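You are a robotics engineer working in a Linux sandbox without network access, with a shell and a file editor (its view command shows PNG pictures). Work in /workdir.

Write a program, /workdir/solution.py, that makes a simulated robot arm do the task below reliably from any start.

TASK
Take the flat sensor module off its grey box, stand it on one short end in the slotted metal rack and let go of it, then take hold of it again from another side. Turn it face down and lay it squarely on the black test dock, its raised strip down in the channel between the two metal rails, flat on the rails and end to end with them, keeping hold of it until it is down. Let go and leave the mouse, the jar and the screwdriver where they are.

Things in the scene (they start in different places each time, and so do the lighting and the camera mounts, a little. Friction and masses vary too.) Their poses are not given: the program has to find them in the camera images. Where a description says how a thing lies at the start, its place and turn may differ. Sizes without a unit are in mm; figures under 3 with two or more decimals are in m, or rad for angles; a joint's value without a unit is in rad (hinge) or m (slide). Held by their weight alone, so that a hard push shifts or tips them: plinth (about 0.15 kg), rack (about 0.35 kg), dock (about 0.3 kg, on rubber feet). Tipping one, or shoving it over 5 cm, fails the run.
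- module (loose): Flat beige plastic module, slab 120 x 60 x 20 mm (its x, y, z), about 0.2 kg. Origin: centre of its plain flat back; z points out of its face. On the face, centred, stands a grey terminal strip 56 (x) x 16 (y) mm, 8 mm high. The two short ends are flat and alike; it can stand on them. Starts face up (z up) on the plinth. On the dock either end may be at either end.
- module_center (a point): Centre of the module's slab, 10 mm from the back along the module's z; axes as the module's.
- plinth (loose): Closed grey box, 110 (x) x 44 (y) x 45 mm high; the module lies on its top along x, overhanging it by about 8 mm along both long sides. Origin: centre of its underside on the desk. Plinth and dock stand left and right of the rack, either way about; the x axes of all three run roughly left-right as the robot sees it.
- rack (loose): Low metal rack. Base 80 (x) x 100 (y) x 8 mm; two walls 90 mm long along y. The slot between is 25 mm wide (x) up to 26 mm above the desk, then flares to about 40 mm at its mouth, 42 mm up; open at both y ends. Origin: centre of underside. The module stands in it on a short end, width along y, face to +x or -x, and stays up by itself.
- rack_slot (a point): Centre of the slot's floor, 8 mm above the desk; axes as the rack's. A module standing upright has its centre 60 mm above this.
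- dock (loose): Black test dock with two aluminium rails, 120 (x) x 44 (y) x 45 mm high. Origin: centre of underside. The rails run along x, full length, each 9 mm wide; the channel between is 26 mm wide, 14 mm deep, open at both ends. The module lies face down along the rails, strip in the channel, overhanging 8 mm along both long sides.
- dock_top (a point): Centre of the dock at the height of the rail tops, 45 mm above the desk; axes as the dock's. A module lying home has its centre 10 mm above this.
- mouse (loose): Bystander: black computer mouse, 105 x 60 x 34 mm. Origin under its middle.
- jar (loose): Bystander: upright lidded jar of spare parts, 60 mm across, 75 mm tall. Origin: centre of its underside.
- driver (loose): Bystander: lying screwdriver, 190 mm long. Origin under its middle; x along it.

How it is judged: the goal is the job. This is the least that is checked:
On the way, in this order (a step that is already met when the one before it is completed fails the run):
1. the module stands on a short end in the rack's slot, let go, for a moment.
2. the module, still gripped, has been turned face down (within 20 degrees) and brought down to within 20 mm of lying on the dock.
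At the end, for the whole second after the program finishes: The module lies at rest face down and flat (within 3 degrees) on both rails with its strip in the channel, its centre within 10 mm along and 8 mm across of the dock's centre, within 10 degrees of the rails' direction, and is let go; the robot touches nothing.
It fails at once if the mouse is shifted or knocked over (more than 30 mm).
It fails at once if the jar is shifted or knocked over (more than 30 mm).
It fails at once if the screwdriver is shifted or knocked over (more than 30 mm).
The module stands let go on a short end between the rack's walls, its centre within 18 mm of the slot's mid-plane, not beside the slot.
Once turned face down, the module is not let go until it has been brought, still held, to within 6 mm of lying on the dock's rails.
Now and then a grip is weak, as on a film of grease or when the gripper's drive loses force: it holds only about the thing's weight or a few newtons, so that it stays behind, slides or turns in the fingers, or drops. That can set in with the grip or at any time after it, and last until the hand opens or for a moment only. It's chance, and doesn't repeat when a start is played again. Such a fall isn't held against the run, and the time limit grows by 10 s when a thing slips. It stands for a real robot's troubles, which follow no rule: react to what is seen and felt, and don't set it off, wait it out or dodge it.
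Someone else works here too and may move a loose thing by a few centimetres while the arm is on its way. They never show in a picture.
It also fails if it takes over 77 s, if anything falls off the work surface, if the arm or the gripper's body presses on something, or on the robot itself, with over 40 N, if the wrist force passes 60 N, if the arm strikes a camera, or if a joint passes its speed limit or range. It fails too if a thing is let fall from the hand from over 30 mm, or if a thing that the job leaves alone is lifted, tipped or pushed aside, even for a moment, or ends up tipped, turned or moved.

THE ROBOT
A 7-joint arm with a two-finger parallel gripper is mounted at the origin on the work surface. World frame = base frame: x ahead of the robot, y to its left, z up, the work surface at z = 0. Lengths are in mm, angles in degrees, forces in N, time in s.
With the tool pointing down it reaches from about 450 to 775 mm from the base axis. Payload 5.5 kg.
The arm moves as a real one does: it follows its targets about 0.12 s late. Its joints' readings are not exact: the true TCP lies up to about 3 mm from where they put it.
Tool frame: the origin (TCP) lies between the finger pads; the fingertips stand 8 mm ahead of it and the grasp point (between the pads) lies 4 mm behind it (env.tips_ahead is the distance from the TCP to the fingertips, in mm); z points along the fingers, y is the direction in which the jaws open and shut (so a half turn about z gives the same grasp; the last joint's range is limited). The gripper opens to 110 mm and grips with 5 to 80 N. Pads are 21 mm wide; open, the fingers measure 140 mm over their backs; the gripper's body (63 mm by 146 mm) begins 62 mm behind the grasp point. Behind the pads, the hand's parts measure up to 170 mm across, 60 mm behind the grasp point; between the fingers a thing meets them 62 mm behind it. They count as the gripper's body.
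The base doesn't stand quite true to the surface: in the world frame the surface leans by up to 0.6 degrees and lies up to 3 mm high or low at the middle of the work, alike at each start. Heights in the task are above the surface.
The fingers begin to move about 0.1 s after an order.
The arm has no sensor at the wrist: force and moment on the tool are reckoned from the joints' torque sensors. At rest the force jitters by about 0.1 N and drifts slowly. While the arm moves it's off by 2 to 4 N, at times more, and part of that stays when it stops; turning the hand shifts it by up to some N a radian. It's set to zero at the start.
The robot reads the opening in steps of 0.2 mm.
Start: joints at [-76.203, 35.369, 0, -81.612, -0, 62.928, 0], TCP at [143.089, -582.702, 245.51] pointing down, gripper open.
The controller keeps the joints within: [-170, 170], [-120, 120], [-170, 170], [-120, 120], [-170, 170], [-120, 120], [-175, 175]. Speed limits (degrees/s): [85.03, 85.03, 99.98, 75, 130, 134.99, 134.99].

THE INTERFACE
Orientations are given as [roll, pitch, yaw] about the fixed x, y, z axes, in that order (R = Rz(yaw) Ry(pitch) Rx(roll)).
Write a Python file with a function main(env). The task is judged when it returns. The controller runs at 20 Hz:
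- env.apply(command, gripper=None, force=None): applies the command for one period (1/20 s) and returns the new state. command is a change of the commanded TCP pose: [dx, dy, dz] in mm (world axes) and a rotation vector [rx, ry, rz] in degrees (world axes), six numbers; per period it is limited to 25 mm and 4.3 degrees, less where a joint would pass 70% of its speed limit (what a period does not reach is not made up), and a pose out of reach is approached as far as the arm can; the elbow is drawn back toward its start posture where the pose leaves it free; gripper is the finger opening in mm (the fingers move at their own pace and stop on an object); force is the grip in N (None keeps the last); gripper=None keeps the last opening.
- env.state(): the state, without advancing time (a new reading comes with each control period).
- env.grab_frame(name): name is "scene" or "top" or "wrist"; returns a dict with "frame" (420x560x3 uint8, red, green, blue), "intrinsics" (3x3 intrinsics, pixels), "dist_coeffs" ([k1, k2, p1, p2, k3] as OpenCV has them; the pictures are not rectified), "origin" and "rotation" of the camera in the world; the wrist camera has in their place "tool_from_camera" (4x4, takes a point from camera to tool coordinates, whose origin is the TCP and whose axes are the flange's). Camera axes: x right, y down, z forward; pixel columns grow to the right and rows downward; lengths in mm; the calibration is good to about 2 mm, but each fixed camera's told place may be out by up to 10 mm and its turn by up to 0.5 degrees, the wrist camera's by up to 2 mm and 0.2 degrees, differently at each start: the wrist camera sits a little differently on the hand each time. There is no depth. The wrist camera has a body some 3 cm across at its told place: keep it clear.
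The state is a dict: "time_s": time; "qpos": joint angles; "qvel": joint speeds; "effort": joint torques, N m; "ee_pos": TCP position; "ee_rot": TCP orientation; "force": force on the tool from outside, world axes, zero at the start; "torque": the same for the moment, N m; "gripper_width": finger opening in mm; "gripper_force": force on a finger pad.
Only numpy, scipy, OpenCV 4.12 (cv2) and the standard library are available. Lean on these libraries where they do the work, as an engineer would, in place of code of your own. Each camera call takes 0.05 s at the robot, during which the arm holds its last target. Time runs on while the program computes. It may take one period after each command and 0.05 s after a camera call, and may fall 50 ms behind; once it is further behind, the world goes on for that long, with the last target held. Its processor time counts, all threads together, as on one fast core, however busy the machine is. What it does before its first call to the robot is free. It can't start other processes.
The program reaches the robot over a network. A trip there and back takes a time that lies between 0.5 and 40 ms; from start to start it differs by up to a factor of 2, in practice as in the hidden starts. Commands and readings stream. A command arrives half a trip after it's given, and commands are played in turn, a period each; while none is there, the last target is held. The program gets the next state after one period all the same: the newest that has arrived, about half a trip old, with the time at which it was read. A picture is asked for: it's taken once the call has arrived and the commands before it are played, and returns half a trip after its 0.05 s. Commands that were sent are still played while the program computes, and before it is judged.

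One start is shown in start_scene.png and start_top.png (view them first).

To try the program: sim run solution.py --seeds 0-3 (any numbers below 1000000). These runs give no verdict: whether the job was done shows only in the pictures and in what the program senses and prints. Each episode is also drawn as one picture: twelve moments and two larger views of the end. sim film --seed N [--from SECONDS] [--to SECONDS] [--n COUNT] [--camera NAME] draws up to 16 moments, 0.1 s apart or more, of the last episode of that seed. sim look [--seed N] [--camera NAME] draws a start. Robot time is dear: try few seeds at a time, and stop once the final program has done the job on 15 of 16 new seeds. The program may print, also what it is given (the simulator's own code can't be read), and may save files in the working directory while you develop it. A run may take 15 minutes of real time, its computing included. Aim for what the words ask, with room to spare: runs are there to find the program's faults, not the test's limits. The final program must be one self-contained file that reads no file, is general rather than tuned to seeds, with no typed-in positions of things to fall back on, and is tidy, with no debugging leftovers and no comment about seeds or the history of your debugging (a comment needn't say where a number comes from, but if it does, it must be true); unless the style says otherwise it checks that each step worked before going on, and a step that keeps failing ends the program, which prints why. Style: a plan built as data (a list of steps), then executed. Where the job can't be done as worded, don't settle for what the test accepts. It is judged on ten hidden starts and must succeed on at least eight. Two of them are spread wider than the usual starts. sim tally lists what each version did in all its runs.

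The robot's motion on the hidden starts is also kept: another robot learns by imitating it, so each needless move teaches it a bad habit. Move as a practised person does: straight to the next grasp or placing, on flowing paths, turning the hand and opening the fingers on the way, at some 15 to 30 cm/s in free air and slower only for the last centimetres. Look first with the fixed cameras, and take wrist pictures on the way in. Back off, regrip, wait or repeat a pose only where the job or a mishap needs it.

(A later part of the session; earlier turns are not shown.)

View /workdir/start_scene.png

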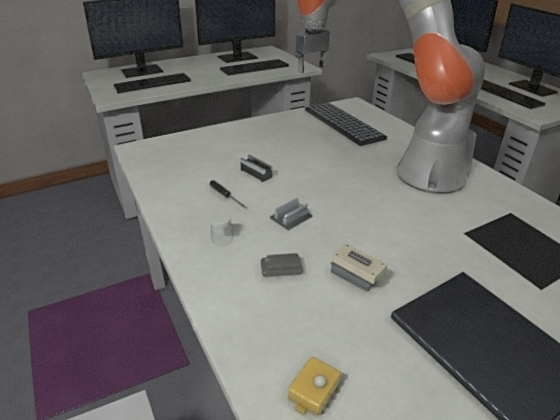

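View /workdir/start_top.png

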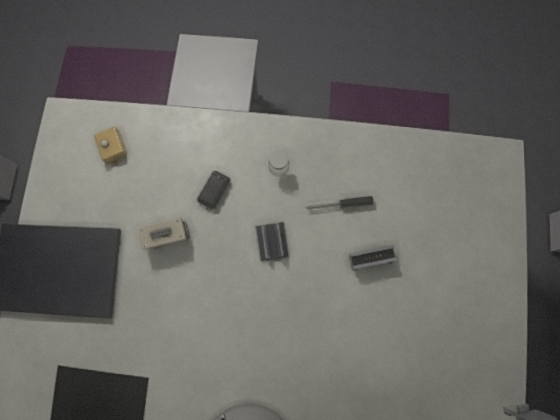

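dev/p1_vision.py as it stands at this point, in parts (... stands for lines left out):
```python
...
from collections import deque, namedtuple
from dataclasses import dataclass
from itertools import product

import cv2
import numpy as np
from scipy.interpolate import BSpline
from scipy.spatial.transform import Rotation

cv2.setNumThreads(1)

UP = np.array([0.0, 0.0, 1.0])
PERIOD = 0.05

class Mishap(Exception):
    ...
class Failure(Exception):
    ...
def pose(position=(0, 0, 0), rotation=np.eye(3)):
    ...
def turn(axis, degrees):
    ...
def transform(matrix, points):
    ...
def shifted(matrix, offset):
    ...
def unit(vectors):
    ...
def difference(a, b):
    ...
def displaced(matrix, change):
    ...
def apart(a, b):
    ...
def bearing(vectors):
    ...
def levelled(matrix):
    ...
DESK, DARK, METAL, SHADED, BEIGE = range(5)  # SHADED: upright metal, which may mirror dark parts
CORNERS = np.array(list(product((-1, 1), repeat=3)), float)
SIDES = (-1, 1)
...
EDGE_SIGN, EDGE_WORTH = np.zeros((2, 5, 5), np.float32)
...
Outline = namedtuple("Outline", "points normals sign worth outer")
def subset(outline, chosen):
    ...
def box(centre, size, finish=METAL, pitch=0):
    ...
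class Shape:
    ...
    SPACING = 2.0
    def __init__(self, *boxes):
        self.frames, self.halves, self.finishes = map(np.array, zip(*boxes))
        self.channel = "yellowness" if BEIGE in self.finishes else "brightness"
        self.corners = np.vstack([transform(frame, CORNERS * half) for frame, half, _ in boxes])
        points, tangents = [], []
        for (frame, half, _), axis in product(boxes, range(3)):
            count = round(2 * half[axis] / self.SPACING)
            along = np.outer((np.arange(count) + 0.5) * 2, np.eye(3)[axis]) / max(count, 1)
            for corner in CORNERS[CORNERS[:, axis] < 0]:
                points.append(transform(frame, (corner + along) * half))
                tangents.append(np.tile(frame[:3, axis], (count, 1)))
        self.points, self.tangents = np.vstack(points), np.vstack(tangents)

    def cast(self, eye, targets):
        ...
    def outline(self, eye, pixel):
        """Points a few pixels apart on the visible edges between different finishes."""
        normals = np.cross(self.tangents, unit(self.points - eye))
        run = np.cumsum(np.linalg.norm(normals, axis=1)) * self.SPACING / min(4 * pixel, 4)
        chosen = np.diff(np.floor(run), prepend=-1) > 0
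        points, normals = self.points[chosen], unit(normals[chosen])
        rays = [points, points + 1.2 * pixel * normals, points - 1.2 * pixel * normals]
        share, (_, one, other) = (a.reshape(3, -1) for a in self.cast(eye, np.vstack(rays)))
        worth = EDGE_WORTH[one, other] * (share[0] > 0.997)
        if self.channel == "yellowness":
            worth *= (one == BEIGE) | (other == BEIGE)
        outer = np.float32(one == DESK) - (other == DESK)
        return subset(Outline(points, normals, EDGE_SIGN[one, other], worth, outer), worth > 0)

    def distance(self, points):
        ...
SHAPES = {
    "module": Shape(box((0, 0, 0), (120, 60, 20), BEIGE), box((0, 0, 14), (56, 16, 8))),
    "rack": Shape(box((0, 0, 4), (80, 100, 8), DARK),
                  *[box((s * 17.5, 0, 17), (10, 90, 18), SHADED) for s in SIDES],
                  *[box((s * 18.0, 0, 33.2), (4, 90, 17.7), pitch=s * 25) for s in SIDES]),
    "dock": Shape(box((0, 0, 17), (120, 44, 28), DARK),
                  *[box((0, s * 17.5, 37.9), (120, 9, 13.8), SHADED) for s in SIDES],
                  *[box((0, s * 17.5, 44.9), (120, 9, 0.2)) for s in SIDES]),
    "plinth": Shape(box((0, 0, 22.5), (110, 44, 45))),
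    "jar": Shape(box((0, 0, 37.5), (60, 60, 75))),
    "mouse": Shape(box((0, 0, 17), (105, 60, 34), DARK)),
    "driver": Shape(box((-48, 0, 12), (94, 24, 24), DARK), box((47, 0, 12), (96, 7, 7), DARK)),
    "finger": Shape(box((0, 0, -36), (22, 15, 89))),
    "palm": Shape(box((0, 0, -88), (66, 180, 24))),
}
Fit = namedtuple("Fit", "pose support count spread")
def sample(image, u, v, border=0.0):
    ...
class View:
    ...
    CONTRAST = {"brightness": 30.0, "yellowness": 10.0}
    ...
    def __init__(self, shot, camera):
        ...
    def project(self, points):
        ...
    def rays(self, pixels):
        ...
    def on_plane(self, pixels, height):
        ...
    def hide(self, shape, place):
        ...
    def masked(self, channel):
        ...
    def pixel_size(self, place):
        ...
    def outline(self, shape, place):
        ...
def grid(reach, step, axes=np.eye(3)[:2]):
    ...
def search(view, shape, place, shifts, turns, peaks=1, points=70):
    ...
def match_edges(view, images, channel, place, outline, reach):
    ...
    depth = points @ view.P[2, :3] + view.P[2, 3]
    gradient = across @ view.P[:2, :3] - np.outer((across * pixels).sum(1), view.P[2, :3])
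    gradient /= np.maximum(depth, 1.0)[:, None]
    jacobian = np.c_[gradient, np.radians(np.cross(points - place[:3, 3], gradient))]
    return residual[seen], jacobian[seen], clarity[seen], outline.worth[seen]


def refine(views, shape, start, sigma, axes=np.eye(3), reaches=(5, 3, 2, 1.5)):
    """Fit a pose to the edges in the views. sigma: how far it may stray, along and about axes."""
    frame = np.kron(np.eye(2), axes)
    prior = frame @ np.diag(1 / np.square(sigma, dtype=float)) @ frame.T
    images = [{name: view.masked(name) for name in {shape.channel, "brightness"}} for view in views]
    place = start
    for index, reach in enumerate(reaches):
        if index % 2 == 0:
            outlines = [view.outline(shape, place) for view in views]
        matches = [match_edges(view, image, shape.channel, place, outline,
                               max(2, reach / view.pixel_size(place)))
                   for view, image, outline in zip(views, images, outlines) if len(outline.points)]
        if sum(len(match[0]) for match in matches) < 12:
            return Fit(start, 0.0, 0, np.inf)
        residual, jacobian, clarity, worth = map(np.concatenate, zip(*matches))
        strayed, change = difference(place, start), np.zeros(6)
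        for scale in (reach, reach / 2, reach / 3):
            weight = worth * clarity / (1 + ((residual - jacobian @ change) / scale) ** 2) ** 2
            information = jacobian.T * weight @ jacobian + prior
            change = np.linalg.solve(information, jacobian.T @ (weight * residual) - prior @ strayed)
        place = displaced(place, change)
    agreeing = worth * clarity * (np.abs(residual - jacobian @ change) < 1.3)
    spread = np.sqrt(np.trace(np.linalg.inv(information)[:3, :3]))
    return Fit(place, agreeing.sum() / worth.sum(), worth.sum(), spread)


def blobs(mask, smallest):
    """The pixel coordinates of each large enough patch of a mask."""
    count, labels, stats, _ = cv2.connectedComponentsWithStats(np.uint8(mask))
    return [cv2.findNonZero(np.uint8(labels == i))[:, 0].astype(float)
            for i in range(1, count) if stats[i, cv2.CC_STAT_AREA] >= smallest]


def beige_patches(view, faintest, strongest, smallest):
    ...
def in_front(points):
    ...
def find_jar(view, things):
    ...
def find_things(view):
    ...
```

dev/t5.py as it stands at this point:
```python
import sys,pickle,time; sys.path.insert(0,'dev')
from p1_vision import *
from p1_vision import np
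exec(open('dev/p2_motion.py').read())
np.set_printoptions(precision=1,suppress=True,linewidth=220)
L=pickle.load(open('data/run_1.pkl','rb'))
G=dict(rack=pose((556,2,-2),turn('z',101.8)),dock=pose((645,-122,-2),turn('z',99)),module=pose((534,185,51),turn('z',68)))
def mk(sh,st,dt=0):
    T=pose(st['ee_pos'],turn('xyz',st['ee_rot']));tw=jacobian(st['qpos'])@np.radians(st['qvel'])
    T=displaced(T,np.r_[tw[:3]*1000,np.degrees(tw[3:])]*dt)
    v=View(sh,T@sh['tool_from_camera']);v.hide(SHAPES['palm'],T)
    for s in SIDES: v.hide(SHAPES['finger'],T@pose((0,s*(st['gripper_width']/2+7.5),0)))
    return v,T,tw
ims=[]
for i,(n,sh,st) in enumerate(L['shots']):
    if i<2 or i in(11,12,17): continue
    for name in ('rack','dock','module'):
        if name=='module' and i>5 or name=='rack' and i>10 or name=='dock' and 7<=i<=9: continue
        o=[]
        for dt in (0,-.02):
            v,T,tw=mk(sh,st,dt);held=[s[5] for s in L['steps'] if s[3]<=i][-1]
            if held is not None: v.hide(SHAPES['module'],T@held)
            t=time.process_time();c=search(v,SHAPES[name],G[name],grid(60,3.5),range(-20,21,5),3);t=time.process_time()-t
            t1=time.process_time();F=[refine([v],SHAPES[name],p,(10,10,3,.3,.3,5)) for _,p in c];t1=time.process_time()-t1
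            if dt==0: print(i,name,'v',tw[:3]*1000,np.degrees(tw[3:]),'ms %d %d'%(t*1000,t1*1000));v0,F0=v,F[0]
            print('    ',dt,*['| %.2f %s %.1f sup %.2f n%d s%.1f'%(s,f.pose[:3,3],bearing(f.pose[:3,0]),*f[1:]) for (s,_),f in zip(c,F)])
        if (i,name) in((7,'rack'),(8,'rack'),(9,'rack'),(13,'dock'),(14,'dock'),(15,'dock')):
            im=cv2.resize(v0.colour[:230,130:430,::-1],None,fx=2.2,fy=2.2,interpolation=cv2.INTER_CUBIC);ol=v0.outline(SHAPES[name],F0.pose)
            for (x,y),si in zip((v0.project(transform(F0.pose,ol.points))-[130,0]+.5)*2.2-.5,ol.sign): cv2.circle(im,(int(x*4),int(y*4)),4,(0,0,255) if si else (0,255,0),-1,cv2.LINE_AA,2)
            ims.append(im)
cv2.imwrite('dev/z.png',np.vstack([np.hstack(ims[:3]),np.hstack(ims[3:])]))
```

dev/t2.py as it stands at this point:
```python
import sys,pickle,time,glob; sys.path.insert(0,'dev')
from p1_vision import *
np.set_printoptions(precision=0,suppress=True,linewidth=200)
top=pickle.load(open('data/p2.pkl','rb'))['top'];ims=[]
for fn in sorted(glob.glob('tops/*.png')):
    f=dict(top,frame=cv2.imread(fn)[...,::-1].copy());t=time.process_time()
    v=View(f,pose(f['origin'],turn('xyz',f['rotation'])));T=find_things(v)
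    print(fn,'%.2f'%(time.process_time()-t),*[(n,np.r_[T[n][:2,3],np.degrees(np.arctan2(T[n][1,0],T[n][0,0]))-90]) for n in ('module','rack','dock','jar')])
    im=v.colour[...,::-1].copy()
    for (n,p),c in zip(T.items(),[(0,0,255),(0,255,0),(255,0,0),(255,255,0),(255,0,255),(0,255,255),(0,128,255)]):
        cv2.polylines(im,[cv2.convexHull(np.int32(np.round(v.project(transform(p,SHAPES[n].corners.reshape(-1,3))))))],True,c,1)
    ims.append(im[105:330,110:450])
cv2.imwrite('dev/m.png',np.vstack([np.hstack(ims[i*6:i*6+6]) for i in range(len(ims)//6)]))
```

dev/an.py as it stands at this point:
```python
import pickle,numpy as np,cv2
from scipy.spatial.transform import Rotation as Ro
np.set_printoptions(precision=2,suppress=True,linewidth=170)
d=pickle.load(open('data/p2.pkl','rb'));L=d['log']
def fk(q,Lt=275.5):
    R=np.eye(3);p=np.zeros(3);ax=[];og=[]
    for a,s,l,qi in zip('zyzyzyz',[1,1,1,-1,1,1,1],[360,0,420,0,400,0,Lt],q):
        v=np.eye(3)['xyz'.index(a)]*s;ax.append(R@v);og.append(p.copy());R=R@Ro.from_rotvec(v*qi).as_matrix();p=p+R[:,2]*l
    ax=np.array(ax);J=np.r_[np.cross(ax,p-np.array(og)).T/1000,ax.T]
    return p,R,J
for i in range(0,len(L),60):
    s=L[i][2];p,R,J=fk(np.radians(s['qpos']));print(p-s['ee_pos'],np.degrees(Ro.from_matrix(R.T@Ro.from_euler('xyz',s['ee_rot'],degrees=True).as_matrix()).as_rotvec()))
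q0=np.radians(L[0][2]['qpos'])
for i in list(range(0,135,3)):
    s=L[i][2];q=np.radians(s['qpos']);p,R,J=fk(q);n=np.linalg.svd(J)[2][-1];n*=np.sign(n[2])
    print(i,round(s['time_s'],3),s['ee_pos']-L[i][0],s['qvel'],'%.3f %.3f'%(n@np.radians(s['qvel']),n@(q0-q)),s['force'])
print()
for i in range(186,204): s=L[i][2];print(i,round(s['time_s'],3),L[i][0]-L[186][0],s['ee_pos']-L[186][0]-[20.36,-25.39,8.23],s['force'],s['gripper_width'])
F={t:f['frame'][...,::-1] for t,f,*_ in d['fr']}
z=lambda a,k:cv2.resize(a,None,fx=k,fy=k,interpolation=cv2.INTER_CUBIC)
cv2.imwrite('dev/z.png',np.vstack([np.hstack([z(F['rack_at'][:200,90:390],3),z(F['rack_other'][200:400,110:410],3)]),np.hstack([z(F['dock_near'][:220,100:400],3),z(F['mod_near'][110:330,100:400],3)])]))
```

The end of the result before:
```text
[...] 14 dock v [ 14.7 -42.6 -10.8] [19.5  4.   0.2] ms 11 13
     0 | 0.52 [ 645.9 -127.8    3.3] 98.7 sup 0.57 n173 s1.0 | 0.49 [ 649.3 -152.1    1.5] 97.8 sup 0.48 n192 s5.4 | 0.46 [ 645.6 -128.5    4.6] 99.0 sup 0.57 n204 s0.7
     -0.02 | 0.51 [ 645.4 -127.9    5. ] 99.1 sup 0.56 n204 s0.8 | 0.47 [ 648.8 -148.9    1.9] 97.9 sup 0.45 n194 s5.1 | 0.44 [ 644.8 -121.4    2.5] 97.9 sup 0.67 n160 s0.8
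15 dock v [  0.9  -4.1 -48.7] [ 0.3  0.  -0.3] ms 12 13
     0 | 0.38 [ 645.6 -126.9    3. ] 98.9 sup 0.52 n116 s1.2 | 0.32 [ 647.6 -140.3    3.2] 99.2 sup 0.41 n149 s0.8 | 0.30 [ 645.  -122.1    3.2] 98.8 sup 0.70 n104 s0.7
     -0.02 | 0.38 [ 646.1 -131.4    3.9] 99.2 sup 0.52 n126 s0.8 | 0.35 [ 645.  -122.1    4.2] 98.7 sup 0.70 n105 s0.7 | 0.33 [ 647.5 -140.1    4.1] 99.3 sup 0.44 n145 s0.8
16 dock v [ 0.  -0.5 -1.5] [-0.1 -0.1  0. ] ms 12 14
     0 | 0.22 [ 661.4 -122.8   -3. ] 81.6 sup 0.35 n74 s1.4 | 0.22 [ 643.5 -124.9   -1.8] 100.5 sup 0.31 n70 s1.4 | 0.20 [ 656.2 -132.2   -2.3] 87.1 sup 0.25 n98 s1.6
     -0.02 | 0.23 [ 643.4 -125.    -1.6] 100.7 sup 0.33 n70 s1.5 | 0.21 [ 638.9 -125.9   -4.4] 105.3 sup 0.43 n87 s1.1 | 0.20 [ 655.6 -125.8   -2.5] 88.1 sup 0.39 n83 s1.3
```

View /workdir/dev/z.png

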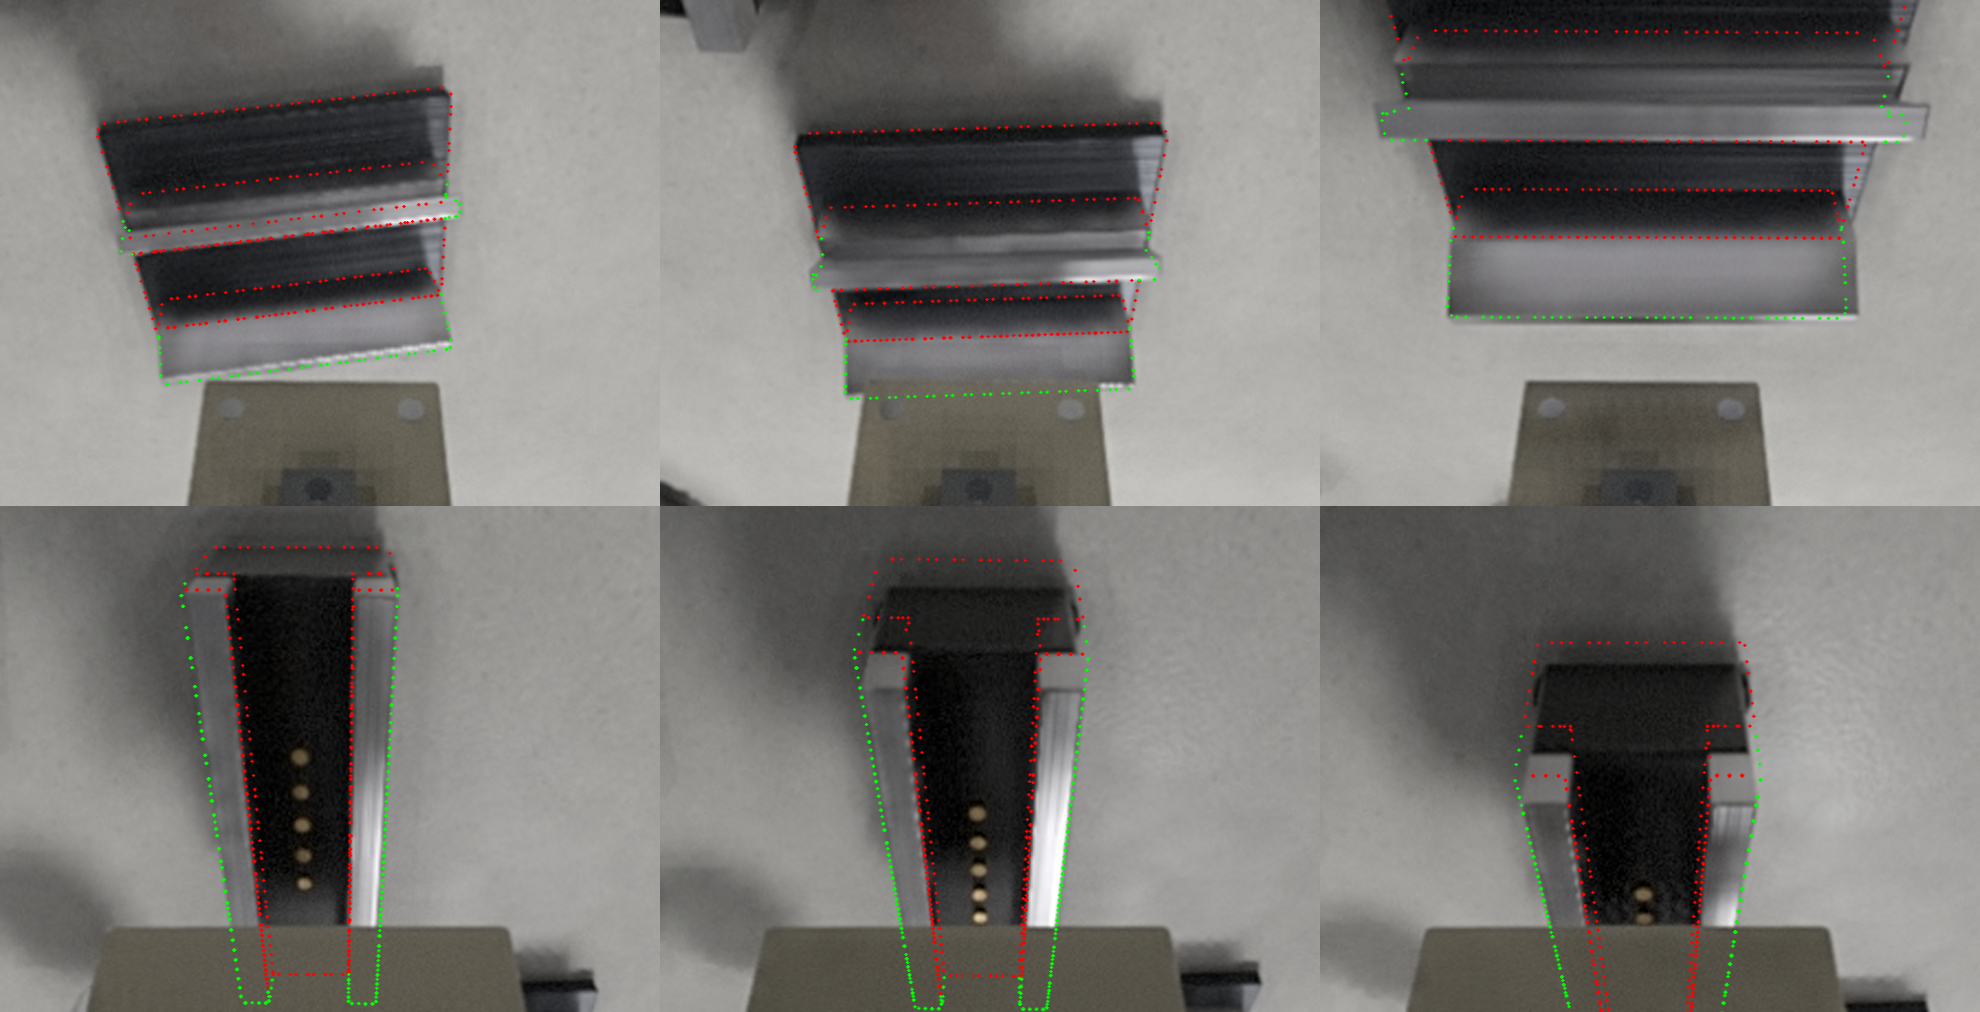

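```bash
cd /workdir; python3 - <<'E'
s=open('dev/p1_vision.py').read()
s=s.replace('''        points, tangents = [], []
''','''        points, tangents, weights = [], [], []
''')
s=s.replace('''        self.points, self.tangents = np.vstack(points), np.vstack(tangents)
''','''                weights.append(np.full(count, min(np.sqrt(35 / half[axis]), 1.6)))
        self.points, self.tangents = np.vstack(points), np.vstack(tangents)
        self.weights = np.concatenate(weights)  # so that long edges do not outvote short ones
''')
s=s.replace("worth = EDGE_WORTH[one, other] * (share[0] > 0.997)","worth = EDGE_WORTH[one, other] * self.weights[chosen] * (share[0] > 0.997)")
s=s.replace('''def blobs(''','''def track(view, shape, old, sigma):
    """The best fit of a resting thing within some centimetres of where it was."""
    shifts = np.vstack([grid(56, 4) + (height / 2, 0, height) for height in (-4, 0, 4)])
    starts = [old] + [place for _, place in search(view, shape, old, shifts, range(-18, 19, 6), 3, 56)]
    fits = [refine([view], shape, start, sigma) for start in starts]
    return max(fits, key=lambda fit: (fit.support - 0.25) * np.sqrt(fit.count))


def blobs(''')
open('dev/p1_vision.py','w').write(s)
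t=open('dev/t5.py').read()
t=t.replace("for dt in (0,-.02)","for dt in (0,)").replace("c=search(v,SHAPES[name],G[name],grid(60,3.5),range(-20,21,5),3)","c=search(v,SHAPES[name],G[name],np.vstack([grid(56, 4) + (height / 2, 0, height) for height in (-4, 0, 4)]),range(-18,19,6),3,56)").replace("v0,F0=v,F[0]","v0,F0=v,max(F,key=lambda fit: (fit.support - 0.25) * np.sqrt(fit.count))")
open('dev/t5.py','w').write(t)
E
OMP_NUM_THREADS=1 python3 dev/t5.py
```

View /workdir/dev/z.png

```text
2 rack v [ 81.2 248.9 -41.3] [-16.1  -0.9  -7.8] ms 26 12
     0 | 0.56 [556.2   0.5  -4. ] 102.0 sup 0.80 n109 s1.3 | 0.54 [556.1   1.6  -1.4] 101.8 sup 0.81 n109 s1.5 | 0.52 [538.   -4.2  -5.7] 100.9 sup 0.56 n126 s3.6
2 dock v [ 81.2 248.9 -41.3] [-16.1  -0.9  -7.8] ms 26 14
     0 | 0.72 [ 645.8 -121.1   -0.1] 99.2 sup 0.75 n214 s1.3 | 0.57 [ 645.4 -120.5    0.7] 99.2 sup 0.74 n216 s1.3 | 0.53 [ 646.1 -121.6   -0.8] 99.2 sup 0.76 n214 s1.3
2 module v [ 81.2 248.9 -41.3] [-16.1  -0.9  -7.8] ms 25 12
     0 | 0.00 [498. 137.  51.] 80.0 sup 0.00 n27 s14.5 | 0.00 [516. 137.  47.] 56.0 sup 0.00 n24 s14.5 | 0.00 [540. 129.  55.] 86.0 sup 0.00 n26 s14.5
3 rack v [ 58.9 181.9 -43.3] [-12.3  -1.   -5.4] ms 24 12
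     0 | 0.86 [557.2  -0.7  -5.3] 102.0 sup 0.93 n127 s1.2 | 0.75 [557.    0.2  -4.1] 102.0 sup 0.93 n127 s1.1 | 0.56 [551.1  -2.8  -6.6] 101.8 sup 0.62 n126 s1.6
3 dock v [ 58.9 181.9 -43.3] [-12.3  -1.   -5.4] ms 22 13
     0 | 0.58 [ 646.2 -120.5   -1.2] 99.1 sup 0.67 n224 s1.8 | 0.55 [ 645.4 -118.     0.8] 99.1 sup 0.66 n224 s1.8 | 0.50 [ 643.  -104.     1.1] 99.1 sup 0.51 n227 s2.2
3 module v [ 58.9 181.9 -43.3] [-12.3  -1.   -5.4] ms 24 11
     0 | 0.32 [534.4 185.7  50.2] 67.4 sup 0.95 n50 s1.4 | 0.21 [534.4 186.   51.2] 67.8 sup 0.95 n49 s1.4 | 0.20 [534.5 185.2  48.9] 67.2 sup 0.96 n49 s1.5
4 rack v [ 37.  123.1 -64.2] [-8.9 -0.9 -3.5] ms 25 12
     0 | 0.85 [557.1  -1.8  -5.5] 101.9 sup 0.95 n157 s1.3 | 0.81 [556.9  -0.5  -4.1] 101.9 sup 0.97 n157 s1.3 | 0.55 [558.8 -10.4  -7.3] 102.0 sup 0.65 n156 s2.2
4 dock v [ 37.  123.1 -64.2] [-8.9 -0.9 -3.5] ms 24 12
     0 | 0.66 [ 645.6 -118.7   -0.3] 99.2 sup 0.83 n182 s2.0 | 0.63 [ 646.  -120.2   -1.3] 99.1 sup 0.84 n185 s2.0 | 0.62 [ 645.4 -117.4    0.5] 99.1 sup 0.86 n186 s2.0
4 module v [ 37.  123.1 -64.2] [-8.9 -0.9 -3.5] ms 24 11
     0 | 0.54 [533.9 185.   49.6] 67.8 sup 0.99 n91 s1.0 | 0.50 [534.1 185.5  50.7] 67.8 sup 0.99 n90 s1.0 | 0.37 [530.  175.4  50.9] 67.9 sup 0.59 n102 s4.2
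5 rack v [ -23.8  -40.9 -101.5] [-0.1 -0.1  1.2] ms 21 10
     0 | 0.79 [556.8  -1.5  -4.7] 101.9 sup 0.94 n158 s1.2 | 0.72 [556.7  -0.7  -4.1] 101.9 sup 0.95 n159 s1.2 | 0.68 [556.9  -2.   -5.2] 101.9 sup 0.93 n159 s1.2
5 dock v [ -23.8  -40.9 -101.5] [-0.1 -0.1  1.2] ms 21 11
     0 | 0.70 [ 645.5 -118.8   -0.6] 99.3 sup 0.83 n175 s2.1 | 0.68 [ 645.9 -120.3   -1.5] 99.3 sup 0.85 n175 s2.1 | 0.68 [ 645.  -116.7    0.6] 99.4 sup 0.85 n175 s2.1
5 module v [ -23.8  -40.9 -101.5] [-0.1 -0.1  1.2] ms 24 11
     0 | 0.68 [533.5 184.6  49.3] 67.9 sup 0.94 n114 s0.7 | 0.62 [533.6 185.   49.9] 67.9 sup 0.95 n116 s0.7 | 0.48 [533.6 184.8  49.7] 68.0 sup 0.95 n115 s0.7
6 rack v [  1.4 -17.6  56.3] [11.   1.6  1.9] ms 22 11
     0 | 0.77 [556.6  -1.3  -4.4] 101.7 sup 0.91 n115 s1.1 | 0.68 [556.5  -0.9  -4.1] 101.6 sup 0.91 n115 s1.2 | 0.62 [556.7  -1.8  -4.8] 101.8 sup 0.90 n116 s1.1
6 dock v [  1.4 -17.6  56.3] [11.   1.6  1.9] ms 22 11
     0 | 0.49 [ 645.6 -120.5   -1. ] 99.3 sup 0.69 n181 s2.1 | 0.47 [ 644.6 -117.     0.7] 99.2 sup 0.67 n183 s2.0 | 0.41 [ 644.5 -117.1    0.6] 99.4 sup 0.68 n182 s2.0
7 rack v [  14.9 -101.2   -8. ] [ 50.3 -12.9  11.2] ms 23 13
     0 | 0.77 [555.2   1.    0.5] 101.7 sup 0.83 n185 s0.6 | 0.71 [555.2   0.9   1.1] 101.7 sup 0.82 n186 s0.5 | 0.65 [560.5   2.9  -1.6] 101.7 sup 0.63 n184 s0.8
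8 rack v [  9.3 -66.3 -39. ] [30.  -9.7  6.3] ms 21 12
     0 | 0.64 [555.3   0.8   0.9] 101.8 sup 0.85 n144 s0.5 | 0.55 [555.3   1.1   0.4] 101.8 sup 0.83 n141 s0.5 | 0.52 [560.3   2.4  -0.1] 101.9 sup 0.58 n144 s0.8
9 rack v [ -3.6  15.1 -66.8] [ 0.1 -0.  -0. ] ms 26 15
     0 | 0.54 [555.    0.2   1.4] 101.9 sup 0.65 n152 s0.4 | 0.53 [556.4   4.7  -5.5] 101.8 sup 0.63 n145 s0.6 | 0.47 [552.1   3.4  -5.1] 101.7 sup 0.65 n146 s0.8
10 rack v [-1.9 11.6  2.8] [-49.8 -10.4   0.3] ms 24 13
     0 | 0.57 [552.4   7.3   4.2] 102.2 sup 0.50 n197 s0.9 | 0.56 [555.5   3.   -4.2] 101.2 sup 0.47 n188 s0.9 | 0.46 [560.7   6.4   2.2] 99.3 sup 0.35 n195 s2.0
10 dock v [-1.9 11.6  2.8] [-49.8 -10.4   0.3] ms 21 12
     0 | 0.60 [ 642.7 -109.    -0.1] 99.1 sup 0.59 n173 s1.4 | 0.58 [ 643.1 -109.4   -0.8] 99.2 sup 0.56 n176 s1.4 | 0.55 [ 644.4 -118.6   -0.2] 99.2 sup 0.76 n160 s1.2
13 dock v [ 53.4 -93.9 -72.4] [46.3  9.1 -0.9] ms 19 15
     0 | 0.53 [ 645.  -123.9    3.8] 99.2 sup 0.72 n218 s0.8 | 0.49 [ 644.6 -121.8    4.4] 99.2 sup 0.72 n213 s0.7 | 0.48 [ 647.6 -140.2    3.5] 99.2 sup 0.73 n203 s4.2
14 dock v [ 14.7 -42.6 -10.8] [19.5  4.   0.2] ms 22 15
     0 | 0.49 [ 644.7 -122.6    4.4] 98.9 sup 0.62 n147 s0.9 | 0.47 [ 645.6 -128.6    4.8] 99.1 sup 0.52 n183 s0.8 | 0.42 [ 645.6 -129.5   -1.2] 99.6 sup 0.34 n208 s0.9
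15 dock v [  0.9  -4.1 -48.7] [ 0.3  0.  -0.3] ms 25 14
     0 | 0.38 [ 644.8 -127.6   -2. ] 99.1 sup 0.40 n125 s1.1 | 0.35 [ 644.9 -122.2    3.3] 98.8 sup 0.62 n110 s0.8 | 0.33 [ 644.8 -122.     3. ] 99.0 sup 0.59 n111 s0.8
16 dock v [ 0.  -0.5 -1.5] [-0.1 -0.1  0. ] ms 25 14
     0 | 0.27 [ 637.6 -123.4   -6.8] 105.8 sup 0.39 n93 s2.0 | 0.26 [ 629.9 -127.9   -2.6] 115.4 sup 0.26 n100 s1.4 | 0.24 [ 656.2 -122.5   -4.3] 87.6 sup 0.38 n98 s1.1
```

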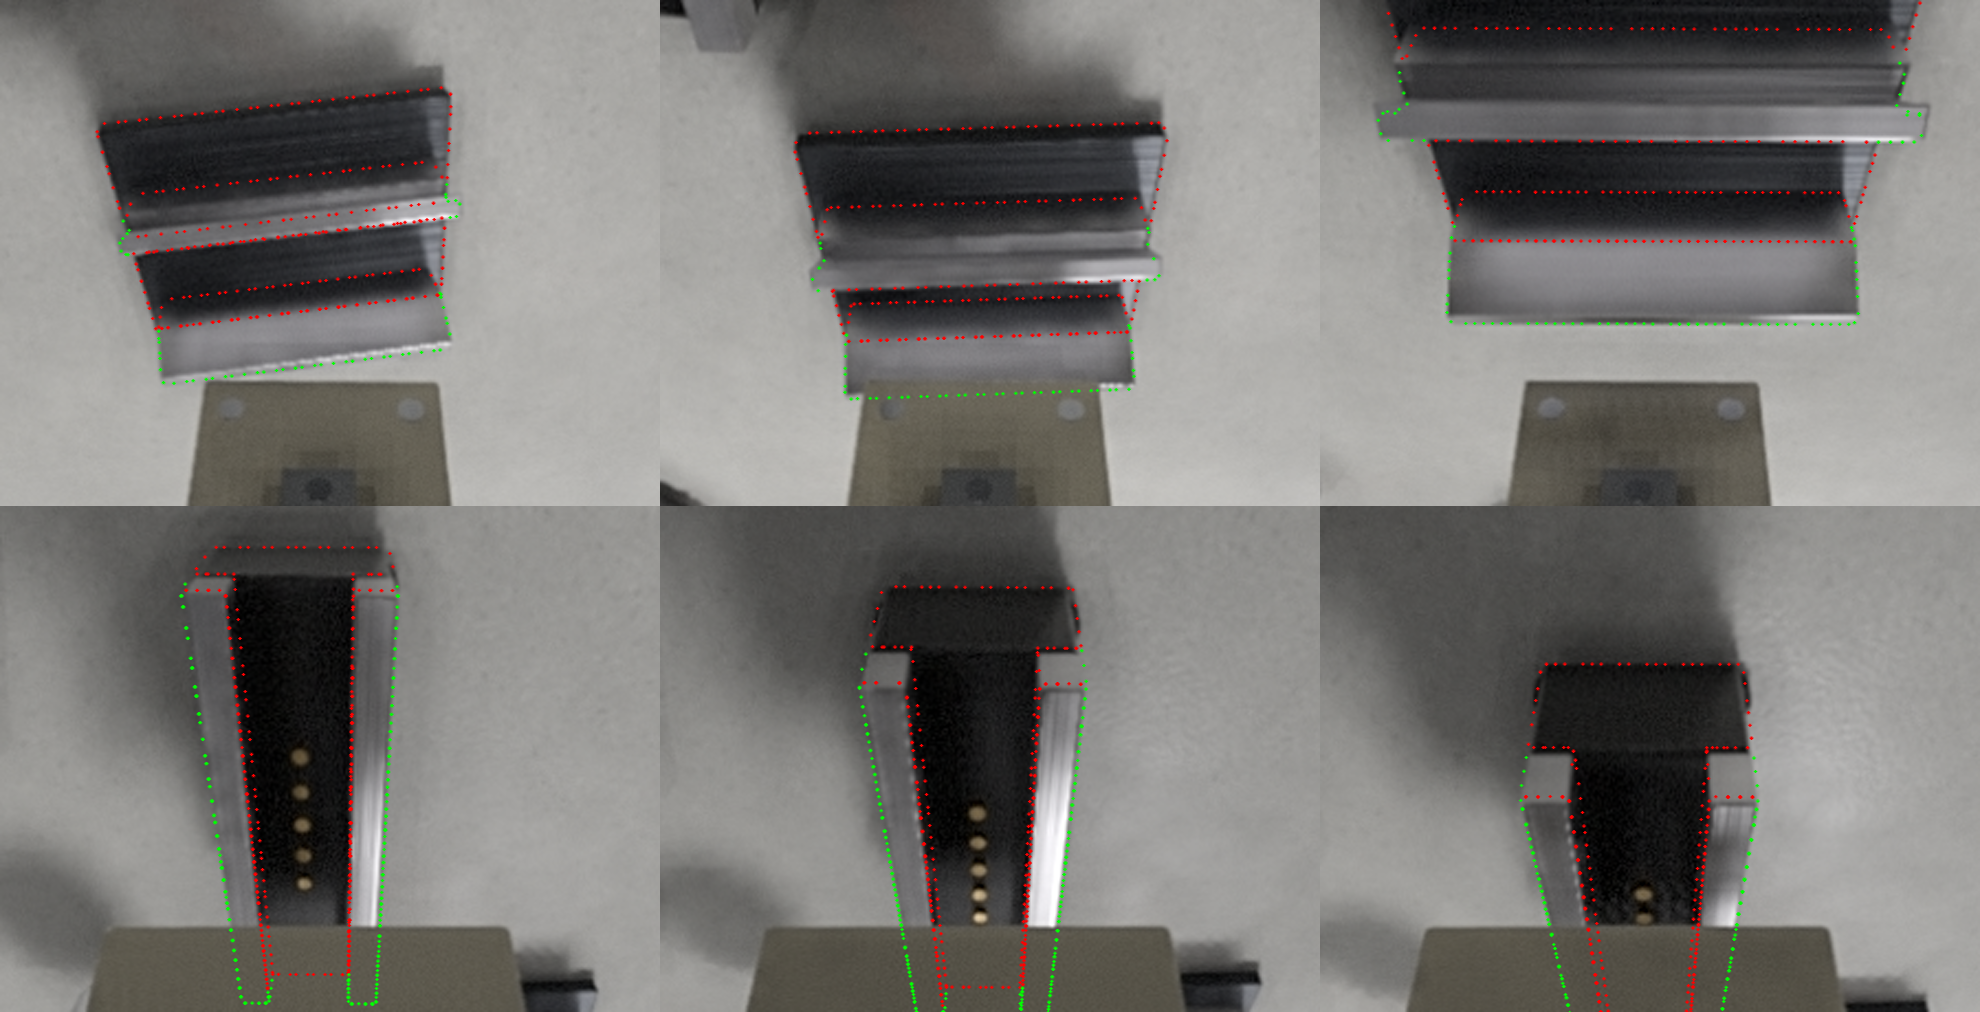

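```bash
cd /workdir; python3 - <<'E'
s=open('dev/p1_vision.py').read()
s=s.replace('''def refine(views, shape, start, sigma, axes=np.eye(3), reaches=(5, 3, 2, 1.5)):
    """Fit a pose to the edges in the views. sigma: how far it may stray, along and about axes."""
''','''def refine(views, shape, start, sigma, axes=np.eye(3), reaches=(5, 3, 2, 1.5), expected=None):
    """Fit a pose to the edges in the views. sigma says how far it may stray from what is expected
    (by default the start), along and about the axes. The fit's support is the share of the edges
    that agree with it, overall and in its weakest direction; its spread is its uncertainty."""
    expected = start if expected is None else expected
''')
s=s.replace("difference(place, start), np.zeros(6)","difference(place, expected), np.zeros(6)")
s=s.replace('''    return Fit(place, agreeing.sum() / worth.sum(), worth.sum(), spread)''','''    shift = jacobian[:, :3]
    weakest = eigvalsh(shift.T * agreeing @ shift, shift.T * worth @ shift + 1e-3 * np.eye(3))[0]
    return Fit(place, (agreeing.sum() / worth.sum() + weakest) / 2, worth.sum(), spread)''')
s=s.replace("from scipy.spatial","from scipy.linalg import eigvalsh\nfrom scipy.spatial")
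s=s.replace("fits = [refine([view], shape, start, sigma) for start in starts]","fits = [refine([view], shape, start, sigma, expected=old) for start in starts]")
open('dev/p1_vision.py','w').write(s)
E
cat > dev/t6.py <<'E'
import sys,pickle,time; sys.path.insert(0,'dev')
from p1_vision import *
import p1_vision as V
np.set_printoptions(precision=2,suppress=True,linewidth=220)
L=pickle.load(open('data/run_1.pkl','rb'));d=pickle.load(open('data/p2.pkl','rb'))
def mk(sh,st,held=None):
    T=pose(st['ee_pos'],turn('xyz',st['ee_rot']))
    v=View(sh,T@sh['tool_from_camera']);v.hide(SHAPES['palm'],T)
    for s in SIDES: v.hide(SHAPES['finger'],T@pose((0,s*(st['gripper_width']/2+7.5),0)))
    if held is not None: v.hide(SHAPES['module'],T@held)
    return v
R=lambda i:mk(*L['shots'][i][1:],[s[5] for s in L['steps'] if s[3]<=i][-1])
F={t:mk(f,a) for t,f,a,b,n in d['fr']}
rack=[(R(i),pose((555.2,1,.7),turn('z',101.8))) for i in(7,8,9)]+[(F[k],pose((554.8,-1,.3),turn('z',101.8))) for k in('rack_at','rack_near')]+[(F['rack_other'],pose((554.4,-2.9,-2.6),turn('z',102)))]
dock=[(R(i),pose((644.8,-122.3,3),turn('z',99))) for i in(13,14,15)]+[(F[k],pose((644.5,-124,.8),turn('z',99))) for k in('dock_near','dock_far')]+[(F['rack_at'],pose((644.5,-124,.8),turn('z',99)))]
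def ev(S,shape,lab):
    f=[refine([v],shape,p,(30,30,3,.3,.3,8),reaches=(3,2,2,1.5,1.5,1.5)) for v,p in S];print(lab,'%.3f'%np.mean([x.support for x in f]),np.array([x.support for x in f]),np.array([x.pose[1,3] for x in f]),np.array([x.pose[2,3] for x in f]))
for b in (2,3,4,5,6):
    ev(dock,Shape(box((0,0,(31+b)/2),(120,44,31-b),DARK),*[box((0,s*17.5,37.9),(120,9,13.8),SHADED) for s in SIDES],*[box((0,s*17.5,44.9),(120,9,.2)) for s in SIDES]),b)
for w in (8,10):
  for t in (3,4,5):
    for top in (0,-1,1):
        c=np.array([16.25,0,34])+t/2*np.array([.906,0,-.423])+top/2*np.array([.423,0,.906])
        ev(rack,Shape(box((0,0,4),(80,100,8),DARK),*[box((s*(12.5+w/2),0,17),(w,90,18),SHADED) for s in SIDES],*[box(c*(s,1,1),(t,90,17.7+top),pitch=s*25) for s in SIDES]),(w,t,top))
E
OMP_NUM_THREADS=1 python3 dev/t6.py
```

```text
2 0.624 [0.52 0.52 0.48 0.84 0.69 0.7 ] [-121.71 -122.87 -121.59 -121.33 -124.97 -121.71] [ 4.55  6.06  3.28  3.56 -1.72  2.38]
3 0.614 [0.53 0.5  0.51 0.84 0.72 0.59] [-121.9  -122.95 -122.3  -121.3  -124.97 -119.42] [ 4.54  5.29  3.39  3.58 -1.59  2.71]
4 0.608 [0.53 0.49 0.49 0.86 0.73 0.54] [-122.08 -123.41 -122.97 -121.28 -124.87 -116.64] [ 4.62  5.41  3.48  3.58 -1.57  3.4 ]
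5 0.580 [0.54 0.5  0.51 0.84 0.65 0.44] [-122.24 -123.77 -123.54 -121.31 -124.92 -123.97] [ 4.59  5.32  3.39  3.56 -1.73  2.01]
6 0.592 [0.54 0.52 0.52 0.84 0.68 0.45] [-122.44 -124.1  -124.26 -121.3  -124.88 -123.83] [ 4.68  5.13  3.56  3.57 -1.6   2.06]
(8, 3, 0) 0.738 [0.82 0.79 0.6  0.68 0.79 0.75] [ 0.94  0.87  0.33 -2.02 -0.48 -2.82] [ 1.02  0.88  1.31 -0.37  0.12 -2.44]
(8, 3, -1) 0.691 [0.74 0.82 0.5  0.59 0.77 0.73] [ 0.87  0.79  0.44 -1.88 -0.13 -2.81] [ 1.4   1.09  1.06 -0.44  0.62 -2.46]
(8, 3, 1) 0.710 [0.76 0.83 0.69 0.62 0.67 0.7 ] [ 0.85  0.94  0.11 -2.11 -0.42 -2.72] [ 1.41  0.67  0.65 -0.74  0.09 -3.31]
(8, 4, 0) 0.711 [0.77 0.79 0.6  0.65 0.75 0.7 ] [ 0.9   0.85  0.32 -1.98 -0.79 -3.05] [ 1.24  0.9   1.3  -0.3  -0.31 -2.62]
(8, 4, -1) 0.690 [0.81 0.81 0.49 0.55 0.84 0.64] [ 0.92  0.78  0.41 -1.87 -0.09 -2.99] [ 1.21  1.12  1.19 -0.42  0.7  -1.98]
(8, 4, 1) 0.712 [0.76 0.81 0.66 0.61 0.66 0.77] [ 0.89  1.   -0.13 -2.09 -0.19 -2.7 ] [ 1.26  0.54  0.46 -0.72  0.39 -3.72]
(8, 5, 0) 0.765 [0.81 0.83 0.63 0.7  0.71 0.91] [ 0.87  0.88  0.39 -1.97 -0.7  -3.05] [ 1.32  0.85  0.77 -0.27 -0.21 -3.12]
(8, 5, -1) 0.751 [0.88 0.82 0.62 0.59 0.77 0.83] [ 0.95  0.77  0.31 -1.87 -0.08 -3.03] [ 1.06  1.14  1.34 -0.42  0.69 -2.61]
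(8, 5, 1) 0.745 [0.82 0.82 0.66 0.64 0.75 0.77] [ 0.88  0.91 -0.02 -2.08 -0.63 -2.93] [ 1.28  0.73  0.63 -0.7  -0.04 -2.77]
(10, 3, 0) 0.744 [0.81 0.79 0.63 0.66 0.78 0.79] [ 0.97  0.92  0.19 -1.98 -0.47 -2.79] [ 1.03  0.77  1.58 -0.32  0.13 -2.5 ]
(10, 3, -1) 0.695 [0.75 0.8  0.51 0.59 0.77 0.75] [ 0.86  0.8   0.38 -1.87 -0.13 -2.86] [ 1.42  1.05  1.12 -0.43  0.62 -2.36]
(10, 3, 1) 0.714 [0.75 0.78 0.69 0.61 0.66 0.79] [ 0.84  0.94  0.13 -2.14 -0.21 -2.51] [ 1.44  0.66  0.67 -0.77  0.34 -3.82]
(10, 4, 0) 0.725 [0.75 0.82 0.61 0.66 0.76 0.75] [ 0.9   0.87  0.25 -1.99 -0.73 -2.84] [ 1.27  0.88  1.37 -0.33 -0.25 -3.01]
(10, 4, -1) 0.707 [0.8  0.8  0.51 0.6  0.8  0.73] [ 0.97  0.79  0.31 -1.86 -0.13 -2.91] [ 1.05  1.08  1.36 -0.41  0.64 -2.14]
(10, 4, 1) 0.727 [0.77 0.83 0.66 0.59 0.75 0.76] [ 0.91  0.99 -0.21 -2.11 -0.26 -2.55] [ 1.23  0.55  0.59 -0.74  0.34 -4.17]
(10, 5, 0) 0.764 [0.83 0.83 0.62 0.66 0.77 0.87] [ 0.9   0.88  0.35 -1.98 -0.75 -2.99] [ 1.28  0.87  0.84 -0.31 -0.24 -3.25]
(10, 5, -1) 0.750 [0.85 0.83 0.63 0.59 0.8  0.79] [ 0.91  0.78  0.15 -1.88 -0.07 -3.05] [ 1.2   1.1   1.61 -0.42  0.71 -2.54]
(10, 5, 1) 0.745 [0.83 0.78 0.66 0.65 0.76 0.78] [ 0.87  0.94  0.   -2.07 -0.42 -2.99] [ 1.29  0.65  0.58 -0.7   0.15 -2.64]
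```

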